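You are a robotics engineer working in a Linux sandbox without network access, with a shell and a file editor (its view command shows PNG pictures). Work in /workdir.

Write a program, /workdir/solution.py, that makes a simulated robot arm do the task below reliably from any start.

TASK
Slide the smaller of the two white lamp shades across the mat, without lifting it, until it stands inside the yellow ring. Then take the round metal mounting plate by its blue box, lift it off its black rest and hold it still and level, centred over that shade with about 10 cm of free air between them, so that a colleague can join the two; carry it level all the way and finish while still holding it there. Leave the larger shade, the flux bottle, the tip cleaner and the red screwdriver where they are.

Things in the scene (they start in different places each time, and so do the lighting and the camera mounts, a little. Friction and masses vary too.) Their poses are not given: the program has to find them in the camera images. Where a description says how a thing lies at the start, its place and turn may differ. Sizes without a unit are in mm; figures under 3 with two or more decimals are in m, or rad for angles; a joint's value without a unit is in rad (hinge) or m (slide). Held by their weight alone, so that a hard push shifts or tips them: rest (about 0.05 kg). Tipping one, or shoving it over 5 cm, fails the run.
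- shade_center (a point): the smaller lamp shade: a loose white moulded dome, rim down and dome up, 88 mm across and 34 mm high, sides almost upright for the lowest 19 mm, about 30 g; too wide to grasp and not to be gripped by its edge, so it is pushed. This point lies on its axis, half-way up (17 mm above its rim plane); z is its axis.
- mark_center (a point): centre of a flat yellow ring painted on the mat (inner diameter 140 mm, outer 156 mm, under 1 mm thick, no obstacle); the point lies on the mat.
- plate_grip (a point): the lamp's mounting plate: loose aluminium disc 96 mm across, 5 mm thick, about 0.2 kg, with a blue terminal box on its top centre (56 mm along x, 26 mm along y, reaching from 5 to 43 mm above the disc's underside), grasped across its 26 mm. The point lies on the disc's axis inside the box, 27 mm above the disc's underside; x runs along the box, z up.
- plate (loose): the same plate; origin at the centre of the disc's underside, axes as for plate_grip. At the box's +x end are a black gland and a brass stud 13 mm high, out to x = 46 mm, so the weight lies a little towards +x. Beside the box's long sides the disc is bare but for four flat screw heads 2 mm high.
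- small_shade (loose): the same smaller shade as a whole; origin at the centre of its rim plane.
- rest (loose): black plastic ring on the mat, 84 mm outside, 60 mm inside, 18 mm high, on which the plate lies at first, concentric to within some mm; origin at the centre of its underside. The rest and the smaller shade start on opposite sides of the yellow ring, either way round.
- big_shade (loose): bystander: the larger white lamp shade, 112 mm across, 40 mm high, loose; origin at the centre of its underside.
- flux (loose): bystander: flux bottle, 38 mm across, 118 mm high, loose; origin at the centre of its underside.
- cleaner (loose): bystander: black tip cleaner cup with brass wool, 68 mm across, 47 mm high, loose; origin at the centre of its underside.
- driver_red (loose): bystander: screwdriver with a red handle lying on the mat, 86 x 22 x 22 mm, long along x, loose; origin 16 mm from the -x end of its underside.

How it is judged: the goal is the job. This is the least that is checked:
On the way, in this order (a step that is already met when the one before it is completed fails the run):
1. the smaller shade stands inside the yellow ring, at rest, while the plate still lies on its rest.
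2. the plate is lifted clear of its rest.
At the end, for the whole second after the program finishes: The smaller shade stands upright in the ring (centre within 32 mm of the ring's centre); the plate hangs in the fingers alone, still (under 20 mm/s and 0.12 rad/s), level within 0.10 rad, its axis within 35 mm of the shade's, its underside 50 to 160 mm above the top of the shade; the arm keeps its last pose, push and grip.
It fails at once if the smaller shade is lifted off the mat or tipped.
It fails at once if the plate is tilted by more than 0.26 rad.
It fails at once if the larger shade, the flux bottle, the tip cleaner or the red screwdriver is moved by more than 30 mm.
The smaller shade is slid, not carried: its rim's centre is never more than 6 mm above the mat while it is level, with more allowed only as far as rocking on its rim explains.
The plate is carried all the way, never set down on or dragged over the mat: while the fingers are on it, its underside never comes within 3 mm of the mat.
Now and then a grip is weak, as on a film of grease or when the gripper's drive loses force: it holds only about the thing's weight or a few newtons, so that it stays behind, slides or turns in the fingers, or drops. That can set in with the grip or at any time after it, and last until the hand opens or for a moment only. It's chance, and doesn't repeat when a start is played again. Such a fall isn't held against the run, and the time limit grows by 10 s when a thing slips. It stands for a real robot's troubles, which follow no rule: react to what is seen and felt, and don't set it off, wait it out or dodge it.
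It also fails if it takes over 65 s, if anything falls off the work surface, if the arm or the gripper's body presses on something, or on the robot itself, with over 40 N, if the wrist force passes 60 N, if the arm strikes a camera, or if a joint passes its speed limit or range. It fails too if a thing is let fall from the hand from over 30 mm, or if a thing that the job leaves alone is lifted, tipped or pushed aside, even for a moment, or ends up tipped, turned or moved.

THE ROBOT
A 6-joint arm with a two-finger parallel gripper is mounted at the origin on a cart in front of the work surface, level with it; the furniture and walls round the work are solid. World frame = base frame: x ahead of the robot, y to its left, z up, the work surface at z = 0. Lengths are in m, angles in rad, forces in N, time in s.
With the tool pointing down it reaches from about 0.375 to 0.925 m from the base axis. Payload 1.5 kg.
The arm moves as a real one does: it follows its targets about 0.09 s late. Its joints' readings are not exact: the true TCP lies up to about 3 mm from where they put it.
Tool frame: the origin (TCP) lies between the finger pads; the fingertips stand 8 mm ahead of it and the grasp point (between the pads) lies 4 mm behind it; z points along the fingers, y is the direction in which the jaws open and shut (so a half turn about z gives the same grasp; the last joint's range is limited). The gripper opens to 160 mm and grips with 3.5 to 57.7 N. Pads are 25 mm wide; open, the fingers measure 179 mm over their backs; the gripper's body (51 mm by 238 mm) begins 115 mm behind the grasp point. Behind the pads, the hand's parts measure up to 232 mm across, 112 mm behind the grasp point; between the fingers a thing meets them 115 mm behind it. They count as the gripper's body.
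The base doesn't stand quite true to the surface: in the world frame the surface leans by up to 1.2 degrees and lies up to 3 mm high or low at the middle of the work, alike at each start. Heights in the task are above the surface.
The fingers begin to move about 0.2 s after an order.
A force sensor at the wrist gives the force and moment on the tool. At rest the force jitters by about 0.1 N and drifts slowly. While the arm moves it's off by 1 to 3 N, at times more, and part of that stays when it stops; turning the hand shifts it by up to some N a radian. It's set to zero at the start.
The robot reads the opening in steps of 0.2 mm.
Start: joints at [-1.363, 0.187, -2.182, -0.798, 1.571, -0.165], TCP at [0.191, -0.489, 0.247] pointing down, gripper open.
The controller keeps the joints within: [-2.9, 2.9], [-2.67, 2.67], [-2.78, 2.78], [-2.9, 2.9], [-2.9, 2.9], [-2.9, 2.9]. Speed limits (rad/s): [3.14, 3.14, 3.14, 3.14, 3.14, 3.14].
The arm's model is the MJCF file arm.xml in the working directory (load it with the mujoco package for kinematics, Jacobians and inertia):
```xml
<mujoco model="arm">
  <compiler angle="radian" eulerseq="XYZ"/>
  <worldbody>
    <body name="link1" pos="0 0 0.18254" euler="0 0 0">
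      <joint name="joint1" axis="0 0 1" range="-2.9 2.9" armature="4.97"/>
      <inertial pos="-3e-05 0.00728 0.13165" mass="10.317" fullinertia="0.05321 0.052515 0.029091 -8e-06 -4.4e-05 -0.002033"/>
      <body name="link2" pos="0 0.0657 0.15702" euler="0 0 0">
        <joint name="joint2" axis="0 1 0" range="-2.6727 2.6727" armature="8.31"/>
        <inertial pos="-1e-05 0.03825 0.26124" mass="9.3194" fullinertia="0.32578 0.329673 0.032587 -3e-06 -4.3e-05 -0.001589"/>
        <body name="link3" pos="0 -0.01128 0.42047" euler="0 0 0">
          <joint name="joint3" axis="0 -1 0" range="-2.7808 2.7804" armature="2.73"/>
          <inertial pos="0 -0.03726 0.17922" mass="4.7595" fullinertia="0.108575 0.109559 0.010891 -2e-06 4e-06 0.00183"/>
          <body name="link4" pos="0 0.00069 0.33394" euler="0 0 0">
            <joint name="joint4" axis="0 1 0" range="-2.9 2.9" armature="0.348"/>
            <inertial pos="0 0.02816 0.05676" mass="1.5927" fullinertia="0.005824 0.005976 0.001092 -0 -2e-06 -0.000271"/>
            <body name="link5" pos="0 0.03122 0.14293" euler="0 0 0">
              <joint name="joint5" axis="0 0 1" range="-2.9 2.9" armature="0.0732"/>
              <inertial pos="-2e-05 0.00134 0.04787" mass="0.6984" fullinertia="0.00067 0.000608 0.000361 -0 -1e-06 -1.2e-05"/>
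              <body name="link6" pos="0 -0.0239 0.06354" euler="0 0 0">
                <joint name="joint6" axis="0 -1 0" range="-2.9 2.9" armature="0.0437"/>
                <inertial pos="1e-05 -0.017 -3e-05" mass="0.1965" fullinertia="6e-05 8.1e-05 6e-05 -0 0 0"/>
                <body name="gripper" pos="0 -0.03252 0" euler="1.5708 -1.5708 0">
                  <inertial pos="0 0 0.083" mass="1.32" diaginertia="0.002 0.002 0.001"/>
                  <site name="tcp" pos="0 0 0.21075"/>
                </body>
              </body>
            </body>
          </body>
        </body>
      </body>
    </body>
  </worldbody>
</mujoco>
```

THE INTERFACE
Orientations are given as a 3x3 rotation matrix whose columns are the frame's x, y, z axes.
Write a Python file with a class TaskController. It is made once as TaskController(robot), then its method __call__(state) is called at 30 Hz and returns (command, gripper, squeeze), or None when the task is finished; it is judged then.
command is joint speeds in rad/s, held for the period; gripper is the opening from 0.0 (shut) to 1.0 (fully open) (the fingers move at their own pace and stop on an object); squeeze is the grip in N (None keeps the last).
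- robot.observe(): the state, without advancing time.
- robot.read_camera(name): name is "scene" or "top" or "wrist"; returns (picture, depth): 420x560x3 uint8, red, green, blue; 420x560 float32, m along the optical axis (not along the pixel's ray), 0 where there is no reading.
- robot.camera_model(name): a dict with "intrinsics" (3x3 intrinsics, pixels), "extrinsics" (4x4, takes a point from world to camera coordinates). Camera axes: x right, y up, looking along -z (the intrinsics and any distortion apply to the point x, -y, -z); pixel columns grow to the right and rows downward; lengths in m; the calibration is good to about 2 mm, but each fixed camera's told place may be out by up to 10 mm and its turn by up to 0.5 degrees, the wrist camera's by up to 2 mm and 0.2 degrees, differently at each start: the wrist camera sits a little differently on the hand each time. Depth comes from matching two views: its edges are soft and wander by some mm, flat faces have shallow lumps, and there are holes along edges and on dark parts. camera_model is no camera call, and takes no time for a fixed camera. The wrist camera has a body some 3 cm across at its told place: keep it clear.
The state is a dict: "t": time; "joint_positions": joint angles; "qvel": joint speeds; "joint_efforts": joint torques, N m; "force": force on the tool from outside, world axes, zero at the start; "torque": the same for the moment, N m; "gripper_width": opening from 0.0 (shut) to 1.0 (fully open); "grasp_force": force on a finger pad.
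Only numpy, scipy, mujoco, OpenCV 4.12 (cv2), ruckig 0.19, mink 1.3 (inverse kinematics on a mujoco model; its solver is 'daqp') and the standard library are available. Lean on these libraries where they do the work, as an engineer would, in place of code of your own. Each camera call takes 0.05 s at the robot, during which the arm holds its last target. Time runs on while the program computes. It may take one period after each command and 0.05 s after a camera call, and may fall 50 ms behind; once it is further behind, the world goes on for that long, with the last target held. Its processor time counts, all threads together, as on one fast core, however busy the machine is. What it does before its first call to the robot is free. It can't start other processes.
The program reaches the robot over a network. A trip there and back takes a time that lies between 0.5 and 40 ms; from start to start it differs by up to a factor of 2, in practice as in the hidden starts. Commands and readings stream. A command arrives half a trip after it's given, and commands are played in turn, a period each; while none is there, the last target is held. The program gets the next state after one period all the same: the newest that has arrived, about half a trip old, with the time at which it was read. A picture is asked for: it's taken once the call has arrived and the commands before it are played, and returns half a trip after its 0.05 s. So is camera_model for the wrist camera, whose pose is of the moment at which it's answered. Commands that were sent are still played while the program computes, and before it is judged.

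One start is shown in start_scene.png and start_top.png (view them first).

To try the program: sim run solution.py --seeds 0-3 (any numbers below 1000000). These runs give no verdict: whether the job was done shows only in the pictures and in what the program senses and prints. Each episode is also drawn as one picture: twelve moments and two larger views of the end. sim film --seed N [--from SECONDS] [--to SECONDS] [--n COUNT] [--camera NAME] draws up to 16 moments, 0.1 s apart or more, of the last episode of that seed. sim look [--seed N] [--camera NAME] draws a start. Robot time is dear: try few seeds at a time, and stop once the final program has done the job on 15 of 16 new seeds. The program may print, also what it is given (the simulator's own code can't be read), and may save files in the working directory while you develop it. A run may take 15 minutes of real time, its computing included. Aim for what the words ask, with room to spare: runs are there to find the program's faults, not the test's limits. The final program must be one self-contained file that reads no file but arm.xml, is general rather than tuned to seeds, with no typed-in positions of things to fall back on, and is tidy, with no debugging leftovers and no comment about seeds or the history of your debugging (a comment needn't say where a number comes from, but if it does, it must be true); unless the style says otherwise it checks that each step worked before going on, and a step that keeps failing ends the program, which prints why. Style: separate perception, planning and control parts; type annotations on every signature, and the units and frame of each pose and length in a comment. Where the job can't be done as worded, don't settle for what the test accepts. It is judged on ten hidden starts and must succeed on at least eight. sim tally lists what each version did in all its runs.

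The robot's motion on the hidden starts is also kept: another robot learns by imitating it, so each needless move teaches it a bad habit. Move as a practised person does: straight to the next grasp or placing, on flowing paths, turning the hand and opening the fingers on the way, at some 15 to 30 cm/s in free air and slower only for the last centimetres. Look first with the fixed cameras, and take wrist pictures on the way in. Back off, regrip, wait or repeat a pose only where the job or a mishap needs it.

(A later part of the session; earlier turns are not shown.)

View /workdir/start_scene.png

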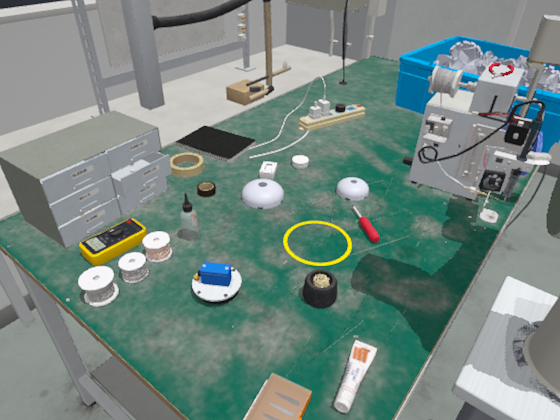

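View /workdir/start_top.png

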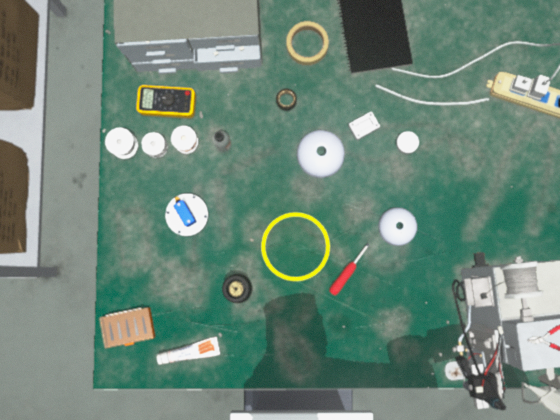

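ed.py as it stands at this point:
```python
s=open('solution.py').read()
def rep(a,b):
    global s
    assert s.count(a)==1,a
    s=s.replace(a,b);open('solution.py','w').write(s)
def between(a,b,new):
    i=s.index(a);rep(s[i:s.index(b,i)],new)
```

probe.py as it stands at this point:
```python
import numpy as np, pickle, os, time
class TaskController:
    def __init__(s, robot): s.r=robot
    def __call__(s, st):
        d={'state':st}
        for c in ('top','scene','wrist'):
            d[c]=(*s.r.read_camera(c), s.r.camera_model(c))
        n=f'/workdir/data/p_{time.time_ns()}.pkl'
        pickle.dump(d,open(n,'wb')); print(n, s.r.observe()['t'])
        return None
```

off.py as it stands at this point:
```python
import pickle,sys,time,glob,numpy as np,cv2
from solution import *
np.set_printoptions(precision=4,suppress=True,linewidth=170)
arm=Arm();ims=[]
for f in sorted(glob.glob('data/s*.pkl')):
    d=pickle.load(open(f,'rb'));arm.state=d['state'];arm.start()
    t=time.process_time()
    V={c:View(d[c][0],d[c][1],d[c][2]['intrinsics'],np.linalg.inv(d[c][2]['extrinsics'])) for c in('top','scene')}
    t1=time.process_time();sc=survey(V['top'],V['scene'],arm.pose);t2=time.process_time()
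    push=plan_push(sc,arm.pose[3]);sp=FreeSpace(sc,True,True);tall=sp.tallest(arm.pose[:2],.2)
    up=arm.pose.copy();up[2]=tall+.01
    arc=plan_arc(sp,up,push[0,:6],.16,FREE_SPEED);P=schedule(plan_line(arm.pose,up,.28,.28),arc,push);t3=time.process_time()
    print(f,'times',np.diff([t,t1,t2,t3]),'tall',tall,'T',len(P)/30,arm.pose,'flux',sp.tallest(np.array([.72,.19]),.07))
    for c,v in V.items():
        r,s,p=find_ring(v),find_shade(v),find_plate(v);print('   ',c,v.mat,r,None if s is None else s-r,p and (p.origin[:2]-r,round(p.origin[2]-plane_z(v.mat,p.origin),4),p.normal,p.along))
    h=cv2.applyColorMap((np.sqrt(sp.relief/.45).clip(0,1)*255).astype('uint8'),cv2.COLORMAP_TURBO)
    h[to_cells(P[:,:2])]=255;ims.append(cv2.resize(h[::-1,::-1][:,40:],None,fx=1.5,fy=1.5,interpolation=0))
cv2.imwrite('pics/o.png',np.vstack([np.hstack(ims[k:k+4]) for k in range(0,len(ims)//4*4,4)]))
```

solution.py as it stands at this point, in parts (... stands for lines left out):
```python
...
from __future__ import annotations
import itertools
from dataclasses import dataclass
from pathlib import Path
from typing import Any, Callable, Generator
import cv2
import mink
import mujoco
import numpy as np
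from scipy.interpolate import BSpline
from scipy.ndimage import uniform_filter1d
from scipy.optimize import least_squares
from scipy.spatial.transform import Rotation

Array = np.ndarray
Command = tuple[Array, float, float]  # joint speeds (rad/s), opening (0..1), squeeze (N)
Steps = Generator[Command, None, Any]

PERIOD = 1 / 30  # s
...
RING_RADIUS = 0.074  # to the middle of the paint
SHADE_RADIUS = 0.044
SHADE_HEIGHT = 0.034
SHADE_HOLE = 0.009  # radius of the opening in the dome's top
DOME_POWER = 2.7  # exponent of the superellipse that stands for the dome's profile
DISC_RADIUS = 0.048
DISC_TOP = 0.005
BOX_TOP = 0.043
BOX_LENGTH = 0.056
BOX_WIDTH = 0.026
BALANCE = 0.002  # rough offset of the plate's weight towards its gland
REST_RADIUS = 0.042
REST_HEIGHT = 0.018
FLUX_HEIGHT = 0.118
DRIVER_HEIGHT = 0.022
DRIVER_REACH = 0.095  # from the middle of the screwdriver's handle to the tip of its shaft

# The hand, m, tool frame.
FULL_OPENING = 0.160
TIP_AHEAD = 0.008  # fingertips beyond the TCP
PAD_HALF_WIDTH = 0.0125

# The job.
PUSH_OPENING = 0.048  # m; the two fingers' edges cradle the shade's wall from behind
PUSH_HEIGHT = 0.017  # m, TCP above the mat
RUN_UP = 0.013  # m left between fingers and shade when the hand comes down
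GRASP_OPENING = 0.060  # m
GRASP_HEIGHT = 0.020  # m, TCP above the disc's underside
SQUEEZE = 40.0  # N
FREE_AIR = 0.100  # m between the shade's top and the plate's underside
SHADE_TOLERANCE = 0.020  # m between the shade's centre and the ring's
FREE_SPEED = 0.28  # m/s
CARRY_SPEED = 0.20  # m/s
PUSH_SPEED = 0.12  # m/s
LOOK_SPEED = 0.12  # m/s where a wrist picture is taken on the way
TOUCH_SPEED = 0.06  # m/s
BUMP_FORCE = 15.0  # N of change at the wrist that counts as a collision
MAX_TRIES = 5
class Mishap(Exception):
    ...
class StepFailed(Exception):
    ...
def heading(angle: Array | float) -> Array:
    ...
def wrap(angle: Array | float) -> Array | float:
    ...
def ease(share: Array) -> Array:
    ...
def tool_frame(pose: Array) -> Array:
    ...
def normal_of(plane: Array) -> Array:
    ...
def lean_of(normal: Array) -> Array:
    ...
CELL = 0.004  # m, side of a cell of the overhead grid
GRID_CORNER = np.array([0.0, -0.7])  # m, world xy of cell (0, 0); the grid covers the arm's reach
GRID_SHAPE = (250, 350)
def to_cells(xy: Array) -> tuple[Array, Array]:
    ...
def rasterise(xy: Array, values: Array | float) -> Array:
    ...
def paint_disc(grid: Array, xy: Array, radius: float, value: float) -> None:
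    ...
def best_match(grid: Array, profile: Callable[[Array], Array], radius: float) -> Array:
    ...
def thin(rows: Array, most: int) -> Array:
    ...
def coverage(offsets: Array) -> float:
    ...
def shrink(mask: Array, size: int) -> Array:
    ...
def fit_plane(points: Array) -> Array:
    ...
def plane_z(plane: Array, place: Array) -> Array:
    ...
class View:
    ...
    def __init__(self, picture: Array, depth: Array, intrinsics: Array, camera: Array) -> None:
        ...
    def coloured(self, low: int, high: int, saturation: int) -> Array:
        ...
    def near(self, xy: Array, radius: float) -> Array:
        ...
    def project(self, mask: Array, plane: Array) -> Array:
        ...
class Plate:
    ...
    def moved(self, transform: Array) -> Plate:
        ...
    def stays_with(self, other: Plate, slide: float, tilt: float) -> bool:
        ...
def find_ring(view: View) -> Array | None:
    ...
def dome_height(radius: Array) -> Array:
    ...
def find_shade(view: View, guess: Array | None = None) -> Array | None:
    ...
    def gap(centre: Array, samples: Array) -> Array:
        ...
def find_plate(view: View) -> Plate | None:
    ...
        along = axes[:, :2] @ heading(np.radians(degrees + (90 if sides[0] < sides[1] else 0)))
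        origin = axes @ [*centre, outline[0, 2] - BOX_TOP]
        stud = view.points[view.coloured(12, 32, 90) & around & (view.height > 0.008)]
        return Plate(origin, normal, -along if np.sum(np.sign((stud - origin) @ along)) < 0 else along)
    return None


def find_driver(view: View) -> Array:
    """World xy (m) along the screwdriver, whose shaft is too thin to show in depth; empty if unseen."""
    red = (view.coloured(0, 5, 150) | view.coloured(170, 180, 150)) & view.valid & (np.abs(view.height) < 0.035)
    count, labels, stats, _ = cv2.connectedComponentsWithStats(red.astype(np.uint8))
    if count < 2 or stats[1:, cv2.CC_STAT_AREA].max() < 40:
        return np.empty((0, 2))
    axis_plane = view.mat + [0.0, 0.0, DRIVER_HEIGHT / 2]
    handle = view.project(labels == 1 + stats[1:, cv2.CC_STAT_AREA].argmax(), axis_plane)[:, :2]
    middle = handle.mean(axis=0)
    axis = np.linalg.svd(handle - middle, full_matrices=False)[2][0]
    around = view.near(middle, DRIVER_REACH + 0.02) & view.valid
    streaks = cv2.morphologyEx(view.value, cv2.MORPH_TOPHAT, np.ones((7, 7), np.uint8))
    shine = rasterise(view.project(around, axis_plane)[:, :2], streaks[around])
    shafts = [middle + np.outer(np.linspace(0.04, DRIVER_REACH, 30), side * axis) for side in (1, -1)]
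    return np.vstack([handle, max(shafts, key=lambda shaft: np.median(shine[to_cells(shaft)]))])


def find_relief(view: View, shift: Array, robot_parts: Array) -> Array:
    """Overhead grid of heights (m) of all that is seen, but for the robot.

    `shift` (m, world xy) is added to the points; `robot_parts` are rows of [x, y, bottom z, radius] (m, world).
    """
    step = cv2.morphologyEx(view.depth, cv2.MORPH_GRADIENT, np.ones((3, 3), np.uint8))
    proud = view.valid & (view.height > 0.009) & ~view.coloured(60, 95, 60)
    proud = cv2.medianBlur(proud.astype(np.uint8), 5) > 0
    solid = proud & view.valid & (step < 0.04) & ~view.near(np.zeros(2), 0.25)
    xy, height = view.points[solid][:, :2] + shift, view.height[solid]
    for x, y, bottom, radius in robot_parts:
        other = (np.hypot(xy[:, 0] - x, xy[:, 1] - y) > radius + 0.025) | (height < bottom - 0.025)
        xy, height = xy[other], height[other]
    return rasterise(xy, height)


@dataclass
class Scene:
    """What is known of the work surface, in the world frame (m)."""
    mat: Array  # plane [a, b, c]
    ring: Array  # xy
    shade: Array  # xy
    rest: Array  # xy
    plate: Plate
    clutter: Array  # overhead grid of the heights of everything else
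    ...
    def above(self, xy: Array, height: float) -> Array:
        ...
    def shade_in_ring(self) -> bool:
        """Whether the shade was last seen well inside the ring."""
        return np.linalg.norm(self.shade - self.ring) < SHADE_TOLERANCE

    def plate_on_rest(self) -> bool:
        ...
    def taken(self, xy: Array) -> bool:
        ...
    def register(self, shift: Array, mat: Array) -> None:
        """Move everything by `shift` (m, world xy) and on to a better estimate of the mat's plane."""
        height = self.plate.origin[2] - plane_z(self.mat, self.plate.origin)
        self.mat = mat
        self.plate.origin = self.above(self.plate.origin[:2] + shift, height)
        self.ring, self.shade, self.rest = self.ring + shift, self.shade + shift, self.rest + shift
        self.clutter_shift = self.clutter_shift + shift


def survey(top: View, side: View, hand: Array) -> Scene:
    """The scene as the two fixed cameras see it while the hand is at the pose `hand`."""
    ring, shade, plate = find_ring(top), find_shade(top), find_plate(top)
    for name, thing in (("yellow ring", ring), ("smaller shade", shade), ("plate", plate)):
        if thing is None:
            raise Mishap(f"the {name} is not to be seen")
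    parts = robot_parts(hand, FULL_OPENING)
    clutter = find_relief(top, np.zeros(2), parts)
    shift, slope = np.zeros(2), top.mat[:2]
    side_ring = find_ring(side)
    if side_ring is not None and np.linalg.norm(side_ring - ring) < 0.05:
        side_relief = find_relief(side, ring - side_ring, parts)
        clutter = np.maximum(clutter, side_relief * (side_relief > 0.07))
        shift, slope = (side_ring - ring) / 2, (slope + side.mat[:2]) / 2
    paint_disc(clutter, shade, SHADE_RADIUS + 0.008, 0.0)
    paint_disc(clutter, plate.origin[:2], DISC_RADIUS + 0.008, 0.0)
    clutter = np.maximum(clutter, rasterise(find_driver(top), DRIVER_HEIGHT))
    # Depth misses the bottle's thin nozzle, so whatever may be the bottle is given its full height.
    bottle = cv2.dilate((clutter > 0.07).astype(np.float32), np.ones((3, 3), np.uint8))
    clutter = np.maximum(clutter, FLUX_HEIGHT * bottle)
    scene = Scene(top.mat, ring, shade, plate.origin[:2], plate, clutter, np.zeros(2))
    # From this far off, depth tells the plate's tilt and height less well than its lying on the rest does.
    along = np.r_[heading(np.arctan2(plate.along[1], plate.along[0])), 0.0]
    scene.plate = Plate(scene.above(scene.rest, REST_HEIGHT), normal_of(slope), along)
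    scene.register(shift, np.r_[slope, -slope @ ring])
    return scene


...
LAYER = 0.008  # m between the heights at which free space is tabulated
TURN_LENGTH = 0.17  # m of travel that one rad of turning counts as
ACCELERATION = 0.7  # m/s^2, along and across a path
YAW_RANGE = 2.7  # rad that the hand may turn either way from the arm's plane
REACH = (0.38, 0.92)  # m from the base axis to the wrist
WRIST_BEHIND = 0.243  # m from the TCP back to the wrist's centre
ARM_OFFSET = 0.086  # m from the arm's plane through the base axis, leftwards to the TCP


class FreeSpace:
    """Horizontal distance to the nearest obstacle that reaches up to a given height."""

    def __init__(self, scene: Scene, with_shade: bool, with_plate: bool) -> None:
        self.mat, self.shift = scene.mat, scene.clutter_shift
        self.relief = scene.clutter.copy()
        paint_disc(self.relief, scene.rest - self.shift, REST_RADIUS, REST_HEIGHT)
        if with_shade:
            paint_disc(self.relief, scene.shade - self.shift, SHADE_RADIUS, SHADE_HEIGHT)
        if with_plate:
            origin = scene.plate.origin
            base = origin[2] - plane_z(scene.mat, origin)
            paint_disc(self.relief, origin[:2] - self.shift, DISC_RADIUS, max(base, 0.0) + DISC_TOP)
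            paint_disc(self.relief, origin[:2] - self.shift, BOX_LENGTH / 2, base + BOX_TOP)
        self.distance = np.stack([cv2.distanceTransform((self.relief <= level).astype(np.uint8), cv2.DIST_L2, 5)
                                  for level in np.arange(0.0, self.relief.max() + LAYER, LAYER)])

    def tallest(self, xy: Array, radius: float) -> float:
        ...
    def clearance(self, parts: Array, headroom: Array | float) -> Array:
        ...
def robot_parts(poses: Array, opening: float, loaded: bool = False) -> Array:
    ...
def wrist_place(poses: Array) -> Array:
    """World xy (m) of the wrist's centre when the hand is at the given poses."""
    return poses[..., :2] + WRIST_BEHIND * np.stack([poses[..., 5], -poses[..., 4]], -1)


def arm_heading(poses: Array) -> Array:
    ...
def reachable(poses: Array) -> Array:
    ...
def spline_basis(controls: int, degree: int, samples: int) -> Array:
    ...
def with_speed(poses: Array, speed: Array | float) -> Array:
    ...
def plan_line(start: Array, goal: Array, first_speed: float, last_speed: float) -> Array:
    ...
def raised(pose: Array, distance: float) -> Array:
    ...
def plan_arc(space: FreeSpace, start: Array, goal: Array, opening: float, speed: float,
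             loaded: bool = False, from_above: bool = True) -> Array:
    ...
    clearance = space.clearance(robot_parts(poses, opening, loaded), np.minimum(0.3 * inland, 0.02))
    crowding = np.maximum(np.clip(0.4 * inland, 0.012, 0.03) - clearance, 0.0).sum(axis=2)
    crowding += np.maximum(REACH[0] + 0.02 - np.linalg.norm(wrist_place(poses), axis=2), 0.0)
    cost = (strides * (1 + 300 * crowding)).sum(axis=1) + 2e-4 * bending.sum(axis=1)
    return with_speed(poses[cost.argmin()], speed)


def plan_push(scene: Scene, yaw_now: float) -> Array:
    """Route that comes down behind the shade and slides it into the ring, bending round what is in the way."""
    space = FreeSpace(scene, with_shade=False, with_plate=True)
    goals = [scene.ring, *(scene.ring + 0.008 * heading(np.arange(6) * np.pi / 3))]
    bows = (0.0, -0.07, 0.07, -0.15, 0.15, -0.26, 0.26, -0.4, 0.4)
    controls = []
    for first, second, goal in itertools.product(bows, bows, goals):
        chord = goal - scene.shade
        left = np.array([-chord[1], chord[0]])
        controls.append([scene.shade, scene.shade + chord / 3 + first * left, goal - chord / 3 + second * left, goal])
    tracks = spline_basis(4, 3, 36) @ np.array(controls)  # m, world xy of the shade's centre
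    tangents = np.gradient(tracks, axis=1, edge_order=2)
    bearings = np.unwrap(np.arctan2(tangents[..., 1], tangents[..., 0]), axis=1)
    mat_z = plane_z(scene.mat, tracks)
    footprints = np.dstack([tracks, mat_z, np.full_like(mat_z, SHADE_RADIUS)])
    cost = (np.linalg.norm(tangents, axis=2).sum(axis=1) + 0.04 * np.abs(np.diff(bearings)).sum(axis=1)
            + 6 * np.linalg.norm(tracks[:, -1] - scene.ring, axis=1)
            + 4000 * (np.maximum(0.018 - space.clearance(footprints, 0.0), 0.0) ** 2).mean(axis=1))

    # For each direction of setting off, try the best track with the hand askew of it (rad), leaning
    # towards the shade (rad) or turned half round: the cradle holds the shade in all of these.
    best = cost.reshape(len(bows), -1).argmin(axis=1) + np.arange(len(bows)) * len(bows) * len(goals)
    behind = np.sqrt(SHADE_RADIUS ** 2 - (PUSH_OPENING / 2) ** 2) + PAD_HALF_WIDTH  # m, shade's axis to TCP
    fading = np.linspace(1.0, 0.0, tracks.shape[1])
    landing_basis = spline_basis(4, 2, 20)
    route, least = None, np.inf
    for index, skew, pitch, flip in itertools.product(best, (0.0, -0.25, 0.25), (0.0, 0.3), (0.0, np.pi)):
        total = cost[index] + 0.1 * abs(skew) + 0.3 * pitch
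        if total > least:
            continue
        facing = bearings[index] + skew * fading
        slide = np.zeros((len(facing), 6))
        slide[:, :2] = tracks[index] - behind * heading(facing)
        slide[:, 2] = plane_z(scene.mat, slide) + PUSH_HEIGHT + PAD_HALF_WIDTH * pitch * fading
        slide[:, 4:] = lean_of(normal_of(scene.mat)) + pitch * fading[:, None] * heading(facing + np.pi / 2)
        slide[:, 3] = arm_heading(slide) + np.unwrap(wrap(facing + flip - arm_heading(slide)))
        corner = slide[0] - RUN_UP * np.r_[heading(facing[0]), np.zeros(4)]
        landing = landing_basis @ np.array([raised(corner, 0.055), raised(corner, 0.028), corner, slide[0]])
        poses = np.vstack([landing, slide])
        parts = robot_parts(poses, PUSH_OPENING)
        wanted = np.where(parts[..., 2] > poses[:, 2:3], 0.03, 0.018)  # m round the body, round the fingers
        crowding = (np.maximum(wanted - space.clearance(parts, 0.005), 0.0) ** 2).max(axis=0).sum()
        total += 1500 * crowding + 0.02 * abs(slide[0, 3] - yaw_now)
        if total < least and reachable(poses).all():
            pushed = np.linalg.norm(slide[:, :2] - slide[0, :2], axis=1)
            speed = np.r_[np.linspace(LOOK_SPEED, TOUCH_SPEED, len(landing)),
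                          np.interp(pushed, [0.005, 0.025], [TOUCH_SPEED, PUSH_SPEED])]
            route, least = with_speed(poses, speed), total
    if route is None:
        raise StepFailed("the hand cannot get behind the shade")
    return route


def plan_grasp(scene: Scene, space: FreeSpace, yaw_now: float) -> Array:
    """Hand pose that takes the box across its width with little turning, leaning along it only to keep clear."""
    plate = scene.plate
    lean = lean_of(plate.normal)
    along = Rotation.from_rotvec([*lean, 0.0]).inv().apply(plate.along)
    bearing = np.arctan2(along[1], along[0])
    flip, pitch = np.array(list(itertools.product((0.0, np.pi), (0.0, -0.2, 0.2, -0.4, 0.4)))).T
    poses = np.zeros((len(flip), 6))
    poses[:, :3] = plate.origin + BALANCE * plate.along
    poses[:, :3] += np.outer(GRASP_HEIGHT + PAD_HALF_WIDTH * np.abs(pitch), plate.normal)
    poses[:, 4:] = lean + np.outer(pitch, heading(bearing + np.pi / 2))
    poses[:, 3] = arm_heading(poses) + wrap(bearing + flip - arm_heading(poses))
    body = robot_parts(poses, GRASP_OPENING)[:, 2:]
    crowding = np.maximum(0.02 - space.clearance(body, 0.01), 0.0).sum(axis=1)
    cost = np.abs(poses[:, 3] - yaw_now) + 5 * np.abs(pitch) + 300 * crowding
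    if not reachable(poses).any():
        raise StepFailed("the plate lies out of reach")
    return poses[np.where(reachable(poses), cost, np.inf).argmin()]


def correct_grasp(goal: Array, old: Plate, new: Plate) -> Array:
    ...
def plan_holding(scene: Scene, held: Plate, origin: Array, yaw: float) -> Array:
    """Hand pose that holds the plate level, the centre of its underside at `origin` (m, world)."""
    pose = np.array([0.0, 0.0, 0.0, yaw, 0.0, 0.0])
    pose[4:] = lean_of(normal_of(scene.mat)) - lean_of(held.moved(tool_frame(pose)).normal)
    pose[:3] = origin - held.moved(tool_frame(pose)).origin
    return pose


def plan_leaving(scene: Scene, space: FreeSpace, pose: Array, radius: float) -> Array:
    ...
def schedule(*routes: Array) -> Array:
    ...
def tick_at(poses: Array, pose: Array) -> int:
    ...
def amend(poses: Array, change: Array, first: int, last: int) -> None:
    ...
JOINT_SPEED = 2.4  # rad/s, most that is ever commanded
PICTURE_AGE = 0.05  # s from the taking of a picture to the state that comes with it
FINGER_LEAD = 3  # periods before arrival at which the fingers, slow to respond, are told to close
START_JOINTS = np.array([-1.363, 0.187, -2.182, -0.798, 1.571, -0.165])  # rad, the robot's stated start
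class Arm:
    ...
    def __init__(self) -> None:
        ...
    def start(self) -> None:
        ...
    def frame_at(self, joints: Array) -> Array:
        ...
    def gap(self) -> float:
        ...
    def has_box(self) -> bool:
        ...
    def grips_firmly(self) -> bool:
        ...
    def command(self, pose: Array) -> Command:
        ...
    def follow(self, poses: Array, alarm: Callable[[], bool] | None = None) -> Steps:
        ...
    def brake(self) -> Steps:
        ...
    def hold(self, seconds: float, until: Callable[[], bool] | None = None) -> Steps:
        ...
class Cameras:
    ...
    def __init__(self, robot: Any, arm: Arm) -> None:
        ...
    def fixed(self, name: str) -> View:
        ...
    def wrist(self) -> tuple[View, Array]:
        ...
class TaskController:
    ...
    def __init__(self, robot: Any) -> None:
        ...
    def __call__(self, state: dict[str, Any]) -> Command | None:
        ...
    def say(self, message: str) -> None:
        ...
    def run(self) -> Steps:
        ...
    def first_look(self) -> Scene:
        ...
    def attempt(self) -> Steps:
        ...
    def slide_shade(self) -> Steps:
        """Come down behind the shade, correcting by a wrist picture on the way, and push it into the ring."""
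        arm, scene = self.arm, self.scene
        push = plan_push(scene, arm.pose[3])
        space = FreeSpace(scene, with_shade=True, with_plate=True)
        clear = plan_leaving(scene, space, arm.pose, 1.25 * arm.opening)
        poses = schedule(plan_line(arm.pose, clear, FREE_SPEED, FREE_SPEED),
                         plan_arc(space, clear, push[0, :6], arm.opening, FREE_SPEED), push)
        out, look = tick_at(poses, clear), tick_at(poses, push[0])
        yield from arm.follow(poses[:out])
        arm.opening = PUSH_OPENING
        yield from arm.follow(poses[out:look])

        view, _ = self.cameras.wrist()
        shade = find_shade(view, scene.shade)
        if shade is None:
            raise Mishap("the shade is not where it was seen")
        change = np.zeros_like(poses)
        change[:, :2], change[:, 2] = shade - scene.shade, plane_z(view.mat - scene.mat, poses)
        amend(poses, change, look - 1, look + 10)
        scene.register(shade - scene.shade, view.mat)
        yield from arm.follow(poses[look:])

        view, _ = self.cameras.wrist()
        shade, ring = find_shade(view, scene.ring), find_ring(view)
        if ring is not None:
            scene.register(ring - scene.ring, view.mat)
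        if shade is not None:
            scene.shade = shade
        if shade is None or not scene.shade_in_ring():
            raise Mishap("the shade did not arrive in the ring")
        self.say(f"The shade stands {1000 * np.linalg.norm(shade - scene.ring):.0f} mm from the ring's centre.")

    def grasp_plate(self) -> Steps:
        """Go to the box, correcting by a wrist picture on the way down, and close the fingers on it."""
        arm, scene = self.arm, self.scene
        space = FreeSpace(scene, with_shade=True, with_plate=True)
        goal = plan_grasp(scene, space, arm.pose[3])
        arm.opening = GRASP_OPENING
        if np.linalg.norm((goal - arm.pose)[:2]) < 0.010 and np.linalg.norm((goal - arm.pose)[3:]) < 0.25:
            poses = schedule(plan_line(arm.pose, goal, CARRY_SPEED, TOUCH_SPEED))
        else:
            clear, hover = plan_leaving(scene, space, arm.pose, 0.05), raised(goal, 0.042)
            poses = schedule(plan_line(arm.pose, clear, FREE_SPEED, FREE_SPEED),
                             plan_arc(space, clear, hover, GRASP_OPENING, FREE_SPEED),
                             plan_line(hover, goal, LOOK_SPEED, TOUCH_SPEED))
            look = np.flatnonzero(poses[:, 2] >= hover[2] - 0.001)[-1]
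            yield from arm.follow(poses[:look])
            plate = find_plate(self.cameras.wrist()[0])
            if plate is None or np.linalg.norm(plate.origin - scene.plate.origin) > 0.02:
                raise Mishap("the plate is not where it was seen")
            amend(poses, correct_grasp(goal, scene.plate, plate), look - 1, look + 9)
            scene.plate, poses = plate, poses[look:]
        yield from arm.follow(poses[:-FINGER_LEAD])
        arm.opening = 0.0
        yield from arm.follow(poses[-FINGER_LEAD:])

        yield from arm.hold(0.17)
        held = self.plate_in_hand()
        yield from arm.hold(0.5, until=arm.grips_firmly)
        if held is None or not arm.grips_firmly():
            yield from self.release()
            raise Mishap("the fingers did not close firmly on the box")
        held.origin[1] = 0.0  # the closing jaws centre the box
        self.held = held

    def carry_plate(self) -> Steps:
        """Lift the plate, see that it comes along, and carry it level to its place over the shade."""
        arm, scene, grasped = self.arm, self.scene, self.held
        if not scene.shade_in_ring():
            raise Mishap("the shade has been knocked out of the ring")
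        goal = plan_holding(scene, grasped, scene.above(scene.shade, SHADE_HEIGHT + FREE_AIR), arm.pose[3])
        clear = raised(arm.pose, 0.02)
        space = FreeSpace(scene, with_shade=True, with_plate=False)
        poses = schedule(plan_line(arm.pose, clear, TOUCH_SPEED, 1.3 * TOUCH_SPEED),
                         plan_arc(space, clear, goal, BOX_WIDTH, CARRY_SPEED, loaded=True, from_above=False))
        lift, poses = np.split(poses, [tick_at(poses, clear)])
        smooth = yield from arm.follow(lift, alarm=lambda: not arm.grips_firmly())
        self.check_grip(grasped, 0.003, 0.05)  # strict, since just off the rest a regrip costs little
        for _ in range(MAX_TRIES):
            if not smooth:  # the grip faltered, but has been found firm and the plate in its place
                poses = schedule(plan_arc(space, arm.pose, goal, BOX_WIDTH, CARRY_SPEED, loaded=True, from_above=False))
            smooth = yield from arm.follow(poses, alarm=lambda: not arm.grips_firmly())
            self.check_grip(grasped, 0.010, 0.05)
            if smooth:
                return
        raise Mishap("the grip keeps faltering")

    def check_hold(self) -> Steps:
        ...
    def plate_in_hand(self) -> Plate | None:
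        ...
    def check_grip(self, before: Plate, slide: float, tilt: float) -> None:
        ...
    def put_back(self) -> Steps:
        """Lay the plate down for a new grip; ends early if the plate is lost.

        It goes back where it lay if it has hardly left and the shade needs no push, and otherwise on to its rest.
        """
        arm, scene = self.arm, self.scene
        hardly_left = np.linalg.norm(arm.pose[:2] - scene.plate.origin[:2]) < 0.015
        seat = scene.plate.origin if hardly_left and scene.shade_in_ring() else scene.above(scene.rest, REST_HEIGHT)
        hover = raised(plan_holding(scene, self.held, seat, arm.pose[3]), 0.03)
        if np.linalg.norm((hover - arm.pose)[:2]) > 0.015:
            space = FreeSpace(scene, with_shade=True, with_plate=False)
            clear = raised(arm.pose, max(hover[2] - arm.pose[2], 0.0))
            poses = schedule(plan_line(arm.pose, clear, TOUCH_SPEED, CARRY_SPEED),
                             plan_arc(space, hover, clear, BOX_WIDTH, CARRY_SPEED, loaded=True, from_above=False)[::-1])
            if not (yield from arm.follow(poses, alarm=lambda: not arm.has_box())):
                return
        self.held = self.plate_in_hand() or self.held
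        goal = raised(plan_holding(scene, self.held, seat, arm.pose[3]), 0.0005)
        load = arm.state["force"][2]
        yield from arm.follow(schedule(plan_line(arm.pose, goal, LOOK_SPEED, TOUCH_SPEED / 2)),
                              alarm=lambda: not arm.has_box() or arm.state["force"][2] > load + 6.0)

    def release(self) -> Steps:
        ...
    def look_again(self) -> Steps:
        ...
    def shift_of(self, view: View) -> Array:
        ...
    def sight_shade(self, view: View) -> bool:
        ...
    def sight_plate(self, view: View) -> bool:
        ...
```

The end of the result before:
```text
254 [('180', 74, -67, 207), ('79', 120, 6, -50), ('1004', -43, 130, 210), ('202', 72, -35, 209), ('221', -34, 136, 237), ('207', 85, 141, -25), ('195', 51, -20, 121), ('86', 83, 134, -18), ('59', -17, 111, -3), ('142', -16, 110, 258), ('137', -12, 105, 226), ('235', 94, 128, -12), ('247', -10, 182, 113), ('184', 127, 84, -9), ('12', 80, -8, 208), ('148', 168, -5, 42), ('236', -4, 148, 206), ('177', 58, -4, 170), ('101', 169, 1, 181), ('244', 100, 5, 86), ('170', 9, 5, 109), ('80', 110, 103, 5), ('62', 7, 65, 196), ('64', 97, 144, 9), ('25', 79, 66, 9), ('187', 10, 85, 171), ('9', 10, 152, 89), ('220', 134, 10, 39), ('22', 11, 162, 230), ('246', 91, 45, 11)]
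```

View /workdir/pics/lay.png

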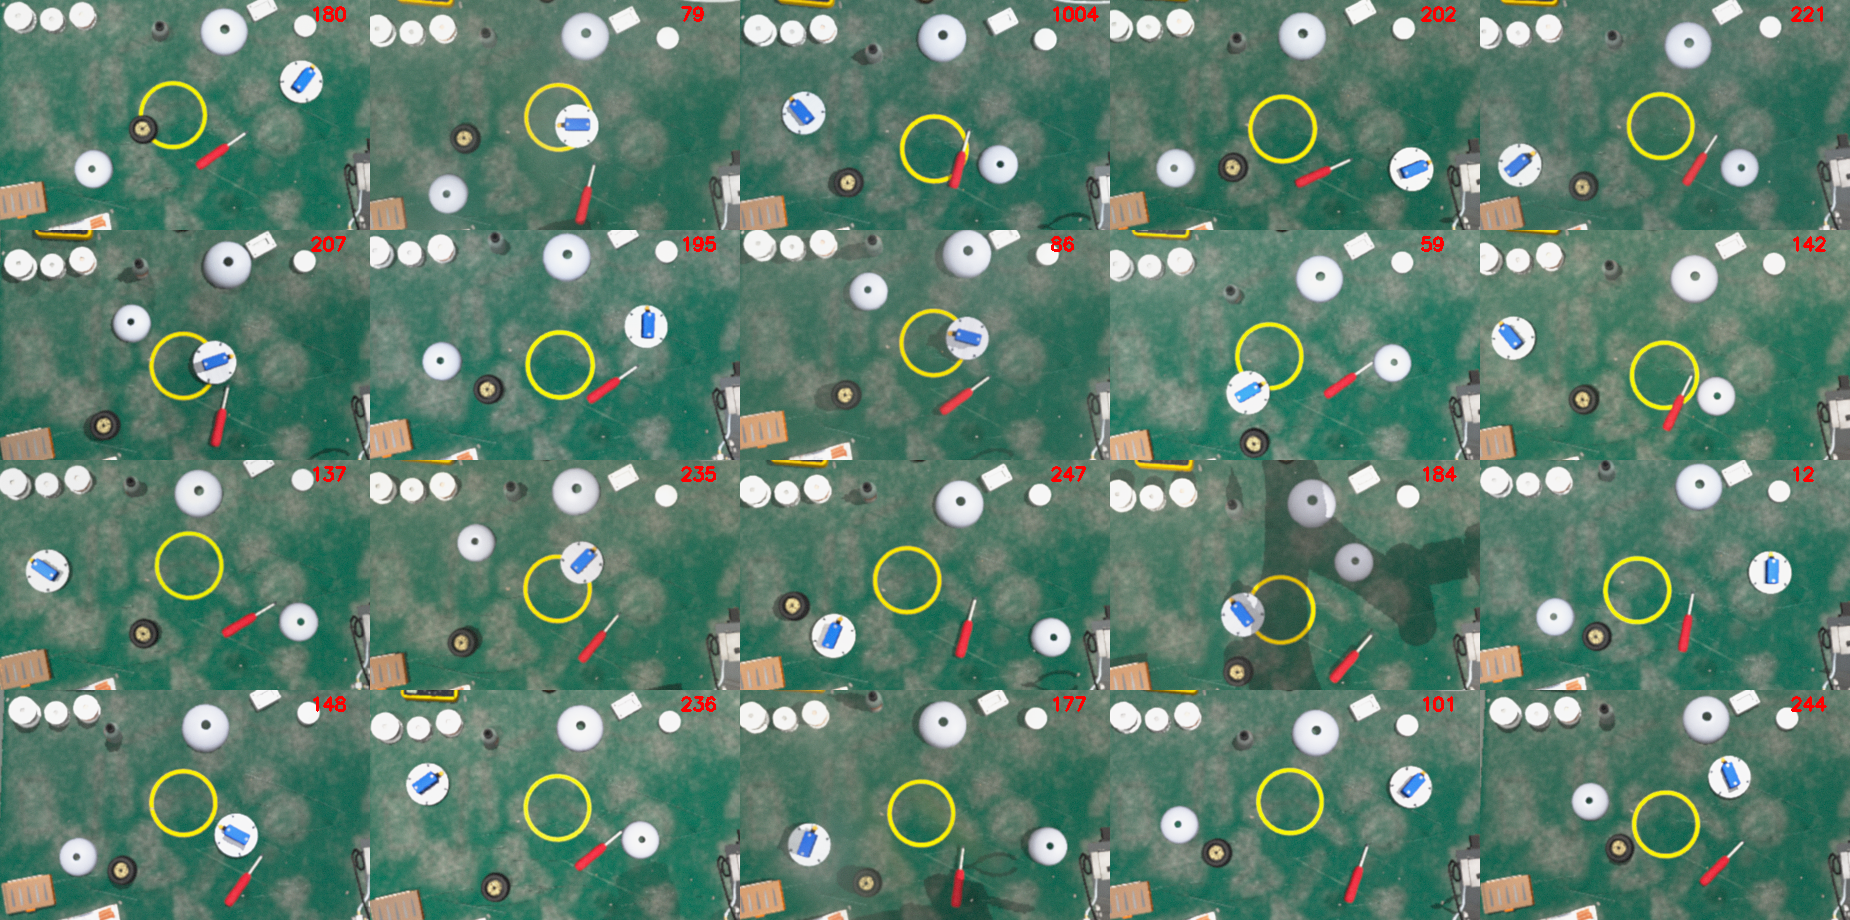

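```bash
cd /workdir; python - <<'E'
from ed import *
between("def plan_push(","    # For each direction of",'''def shaft_distance(scene: Scene, xy: Array) -> Array:
    """Distance (m) from each world xy (m) to the screwdriver's shaft."""
    return KDTree(scene.shaft).query(xy)[0]


def shade_clearance(space: FreeSpace, xy: Array) -> Array:
    """Free distance (m) round the shade if it stood at each world xy (m)."""
    mat_z = plane_z(space.mat, xy)[..., None]
    return space.clearance(np.concatenate([xy, mat_z, np.full_like(mat_z, SHADE_RADIUS)], -1), 0.0)


def shade_crowding(scene: Scene, bystanders: FreeSpace, xy: Array) -> Array:
    """How unwelcome the shade is at each world xy (m); touching a bystander weighs by far the most."""
    clearance = shade_clearance(bystanders, xy)
    to_plate = np.linalg.norm(xy - scene.plate.origin[:2], axis=-1) - SHADE_RADIUS - DISC_RADIUS
    to_shaft = shaft_distance(scene, xy) - SHADE_RADIUS
    return (4 * np.maximum(1 - clearance / 0.02, 0.0) ** 2 + 100 * np.maximum(1 - clearance / 0.008, 0.0) ** 2
            + 3 * np.maximum(1 - to_plate / 0.012, 0.0) ** 2 + 2 * np.clip(1 - to_shaft / 0.008, 0.0, 2.0))


def plan_tracks(scene: Scene) -> tuple[Array, Array, Array]:
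    """The best track for the shade into the ring for each of a fan of directions in which it may set off.

    Returns the tracks (m, world xy of the shade's centre), their bearings (rad, world) and their costs, best first.
    """
    bystanders = FreeSpace(scene)
    spots = np.array([radius * heading(np.arange(24) * np.pi / 12) for radius in np.linspace(0, OFF_CENTRE, 6)])
    spots = spots.reshape(-1, 2)
    off_centre = np.linalg.norm(spots, axis=1) / OFF_CENTRE
    goal = scene.ring + spots[np.argmin(1.5 * off_centre ** 2 + shade_crowding(scene, bystanders, scene.ring + spots))]

    chord = goal - scene.shade
    fan = np.arctan2(chord[1], chord[0]) + np.r_[0.0, np.outer([0.15, 0.35, 0.6, 0.9, 1.2, 1.5, 1.8], [1, -1]).ravel()]
    lengths = np.linalg.norm(chord) / 3 + np.array([0.0, 0.05, 0.12])
    handles = (heading(fan)[:, None] * lengths[:, None]).reshape(-1, 2)
    controls = np.broadcast_arrays(scene.shade, scene.shade + handles[:, None], goal - handles[None], goal)
    tracks = spline_basis(4, 3, 40) @ np.stack(controls, -2).reshape(-1, 4, 2)
    tangents = np.gradient(tracks, axis=1, edge_order=2)
    strides = np.linalg.norm(tangents, axis=2) + 1e-9
    bearings = np.unwrap(np.arctan2(tangents[..., 1], tangents[..., 0]), axis=1)
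    turns = np.abs(np.diff(bearings))
    cost = ((strides * (1 + shade_crowding(scene, bystanders, tracks))).sum(axis=1)
            + (0.02 * turns + 3e-4 * turns ** 2 / strides[:, 1:]).sum(axis=1))
    best = cost.reshape(len(fan), -1).argmin(axis=1) + np.arange(len(fan)) * (len(cost) // len(fan))
    best = best[np.argsort(cost[best])]
    clearance = shade_clearance(bystanders, tracks[best])
    best = best[clearance.min(axis=1) > np.minimum(clearance[:, 0], 0.0) - CELL]
    if len(best) == 0:
        raise StepFailed("no way into the ring was found that leaves the other things alone")
    return tracks[best], bearings[best], cost[best]


def plan_push(scene: Scene, yaw_now: float) -> Array:
    """Route that comes down behind the shade and slides it into the ring, bending round what is in the way."""
    space = FreeSpace(scene, "rest", "plate")
    tracks, bearings, cost = plan_tracks(scene)
''')
between("    # For each direction of","    behind = ",'''    # Each track is tried with the hand askew of it (rad), leaning towards the shade (rad)
    # or turned half round: the fingers cradle the shade in all of these.
''')
rep("itertools.product(best, (0.0, -0.25, 0.25), (0.0, 0.3), (0.0, np.pi))","itertools.product(range(len(cost)), (0, -0.25, 0.25), (0, 0.3), (0, np.pi))")
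rep("** 2) + PAD_HALF_WIDTH  # m","** 2) + PUSH_EDGE  # m")
rep("PAD_HALF_WIDTH = 0.0125\n","PAD_HALF_WIDTH = 0.0125\nPUSH_EDGE = 0.009  # along x, from the TCP to where a fingertip's edge meets the shade\n")
rep("RUN_UP = 0.013","RUN_UP = 0.016")
rep("SHADE_TOLERANCE = 0.020  # m between the shade's centre and the ring's\n","OFF_CENTRE = 0.019  # m from the ring's centre that the shade may be aimed when the centre is crowded\nSHADE_TOLERANCE = 0.026  # m off the ring's centre up to which all of the shade is inside the paint\n")
rep("last seen well inside","last seen wholly inside")
rep("        total += 1500 * crowding + 0.02","        total += 0.2 * (shaft_distance(scene, parts[:, :2, :2]).min() < 0.018)\n        total += 2500 * crowding + 0.02")
between("    def __init__(self, scene: Scene, with_shade","            origin = scene.plate.origin",'''    def __init__(self, scene: Scene, *things: str) -> None:
        """The obstacles are the clutter and those of "rest", "shade" and "plate" that are named."""
        self.mat, self.shift = scene.mat, scene.clutter_shift
        self.relief = scene.clutter.copy()
        if "rest" in things:
            paint_disc(self.relief, scene.rest - self.shift, REST_RADIUS, REST_HEIGHT)
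        if "shade" in things:
            paint_disc(self.relief, scene.shade - self.shift, SHADE_RADIUS, SHADE_HEIGHT)
        if "plate" in things:
''')
import ed
ed.s=ed.s.replace("with_shade=True, with_plate=True",'"rest", "shade", "plate"').replace("with_shade=True, with_plate=False",'"rest", "shade"')
rep("from scipy.spatial.transform","from scipy.spatial import KDTree\nfrom scipy.spatial.transform")
rep('''def find_driver(view: View) -> Array:
    """World xy (m) along the screwdriver, whose shaft is too thin to show in depth; empty if unseen."""''','''def find_driver(view: View) -> tuple[Array, Array]:
    """World xy (m) on the screwdriver's handle and on its shaft, which depth shows poorly; empty if unseen."""''')
rep("return np.empty((0, 2))","return np.empty((0, 2)), np.empty((0, 2))")
rep("return np.vstack([handle, max(shafts, key=lambda shaft: np.median(shine[to_cells(shaft)]))])","return handle, max(shafts, key=lambda shaft: np.median(shine[to_cells(shaft)]))")
rep("DRIVER_REACH, 30)","DRIVER_REACH, 10)")
rep("    clutter = np.maximum(clutter, rasterise(find_driver(top), DRIVER_HEIGHT))","    handle, shaft = find_driver(top)\n    clutter = np.maximum(clutter, rasterise(handle, DRIVER_HEIGHT))")
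rep("plate, clutter, np.zeros(2))","plate, shaft, clutter, np.zeros(2))")
rep("    clutter: Array  #","    shaft: Array  # rows of xy along the screwdriver's shaft\n    clutter: Array  #")
rep("self.clutter_shift = self.clutter_shift + shift","self.shaft, self.clutter_shift = self.shaft + shift, self.clutter_shift + shift")
between('''    """Hand pose that holds the plate level''','''    return pose


def plan_leaving''','''    """Hand pose that holds the plate level with its origin at `origin` (m, world), as near `yaw` (rad) as may be."""
    pose = np.r_[origin, yaw, 0.0, 0.0]
    for _ in range(2):
        pose[3:] = np.clip(yaw, arm_heading(pose) - YAW_RANGE, arm_heading(pose) + YAW_RANGE), 0.0, 0.0
        pose[4:] = lean_of(normal_of(scene.mat)) - lean_of(held.moved(tool_frame(pose)).normal)
        pose[:3] += origin - held.moved(tool_frame(pose)).origin
''')
rep('''        yield from arm.follow(poses[look:])

        view''','''        yield from arm.follow(poses[look:])
        yield from arm.hold(PERIOD)

        view''')
rep('''mm from the ring's centre.")
''','''mm from the ring's centre.")
        apart = scene.plate.origin[:2] - shade
        overlap = SHADE_RADIUS + DISC_RADIUS - np.linalg.norm(apart)
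        if overlap > 0:
            self.say(f"The plate stood in the ring, so the shade has nudged it by about {1000 * overlap:.0f} mm.")
            scene.rest = scene.plate.origin[:2] + overlap * apart / np.linalg.norm(apart)
            scene.plate.origin = scene.above(scene.rest, REST_HEIGHT)
''')
E
sim run probe.py --seeds 180,79,1004,202,221,207,195,59,142,137,247,184 > out.txt; awk '/^seed.*ran/{s=$2;sub(":","",s)} /\/workdir\/data/{system("mv "$1" data/h"s".pkl")}' out.txt; ls data | grep h
cat > off2.py <<'E'
import pickle,time,glob,numpy as np,cv2
from solution import *
np.set_printoptions(precision=3,suppress=True,linewidth=170)
arm=Arm();ims=[]
for f in sorted(glob.glob('data/h*.pkl')):
    d=pickle.load(open(f,'rb'));arm.state=d['state'];arm.start()
    V=[View(d[c][0],d[c][1],d[c][2]['intrinsics'],np.linalg.inv(d[c][2]['extrinsics'])) for c in('top','scene')]
    sc=survey(*V,arm.pose);t=time.process_time();P=plan_push(sc,arm.pose[3]);t=time.process_time()-t
    sl=P[20:];sg=np.sign((sc.shade-sl[0,:2])@heading(sl[0,3]));tr=sl[:,:2]+sg*.0459*heading(sl[:,3])
    parts=robot_parts(P[:,:6],.048);c=FreeSpace(sc,'plate').clearance(parts,0).min(0)
    print(f,f't {t:.2f} off {np.linalg.norm(tr[-1]-sc.ring):.3f} clear {shade_clearance(FreeSpace(sc),tr).min():.3f} shaft {shaft_distance(sc,tr).min()-.044:.3f} plate {np.linalg.norm(tr-sc.rest,axis=1).min()-.092:.3f} fing {c[:2].min():.3f} body {c[2:].min():.3f} yaw',sl[[0,-1],3],sl[0,4:6])
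    m=d['top'][2]
    def px(xy):
        xy=xy-sc.clutter_shift;p=m['extrinsics']@np.r_[xy,plane_z(V[0].mat,xy)+.01,1];u=m['intrinsics']@[p[0],-p[1],-p[2]];return tuple(((u[:2]/u[2]+.5)*2).astype(int).tolist())
    im=cv2.resize(d['top'][0][...,::-1],None,fx=2,fy=2)
    k=sc.clutter>0
    for ij in np.argwhere(k&~shrink(k,3)):cv2.circle(im,px(GRID_CORNER+CELL*ij+sc.clutter_shift),1,(255,0,255),-1)
    for x in tr[::3]:cv2.circle(im,px(x),39,(255,255,0),1)
    for x in parts[:,:2,:2].reshape(-1,2):cv2.circle(im,px(x),2,(0,128,255),-1)
    im=im[280:660,260:880].copy();cv2.putText(im,f[6:-4],(5,25),0,.8,(0,0,255),2);ims.append(im)
cv2.imwrite('pics/o.png',np.vstack([np.hstack(ims[k:k+3]) for k in range(0,12,3)]))
E
python off2.py
```

View /workdir/pics/o.png

```text
h1004.pkl
h137.pkl
h142.pkl
h180.pkl
h184.pkl
h195.pkl
h202.pkl
h207.pkl
h221.pkl
h247.pkl
h59.pkl
h79.pkl
data/h1004.pkl t 0.07 off 0.008 clear 0.018 shaft 0.014 plate 0.205 fing 0.036 body 0.044 yaw [-3.035 -0.286] [0.    0.018]
data/h137.pkl t 0.12 off 0.000 clear 0.014 shaft -0.035 plate 0.223 fing 0.019 body 0.034 yaw [1.322 1.673] [-0.289  0.097]
data/h142.pkl t 0.07 off 0.004 clear 0.016 shaft 0.006 plate 0.252 fing 0.033 body 0.073 yaw [-3.155 -0.456] [-0.002  0.025]
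data/h180.pkl t 0.08 off 0.015 clear 0.013 shaft 0.091 plate 0.198 fing 0.030 body 0.184 yaw [2.832 0.383] [-0.005  0.024]
data/h184.pkl t 0.06 off 0.015 clear 0.067 shaft 0.112 plate 0.007 fing 0.071 body 0.116 yaw [-0.983 -0.983] [0.001 0.016]
data/h195.pkl t 0.07 off 0.000 clear 0.020 shaft 0.090 plate 0.117 fing 0.024 body 0.245 yaw [-1.011 -1.962] [-0.003  0.02 ]
data/h202.pkl t 0.07 off 0.000 clear 0.020 shaft 0.097 plate 0.211 fing 0.029 body 0.259 yaw [-0.858 -1.81 ] [-0.003  0.016]
data/h207.pkl t 0.07 off 0.019 clear 0.058 shaft 0.086 plate -0.002 fing 0.037 body 0.170 yaw [-2.362 -2.362] [-0.005  0.02 ]
data/h221.pkl t 0.07 off 0.000 clear 0.034 shaft 0.008 plate 0.239 fing 0.030 body 0.034 yaw [-0.398  1.952] [0.    0.016]
data/h247.pkl t 0.13 off 0.000 clear 0.004 shaft 0.022 plate 0.115 fing -0.013 body -0.005 yaw [1.286 2.088] [-0.291  0.103]
data/h59.pkl t 0.08 off 0.011 clear 0.040 shaft -0.002 plate 0.011 fing 0.038 body 0.029 yaw [0.205 1.805] [-0.063  0.319]
data/h79.pkl t 0.07 off 0.019 clear 0.018 shaft 0.108 plate -0.028 fing 0.024 body 0.231 yaw [-1.229 -1.78 ] [-0.002  0.018]
```

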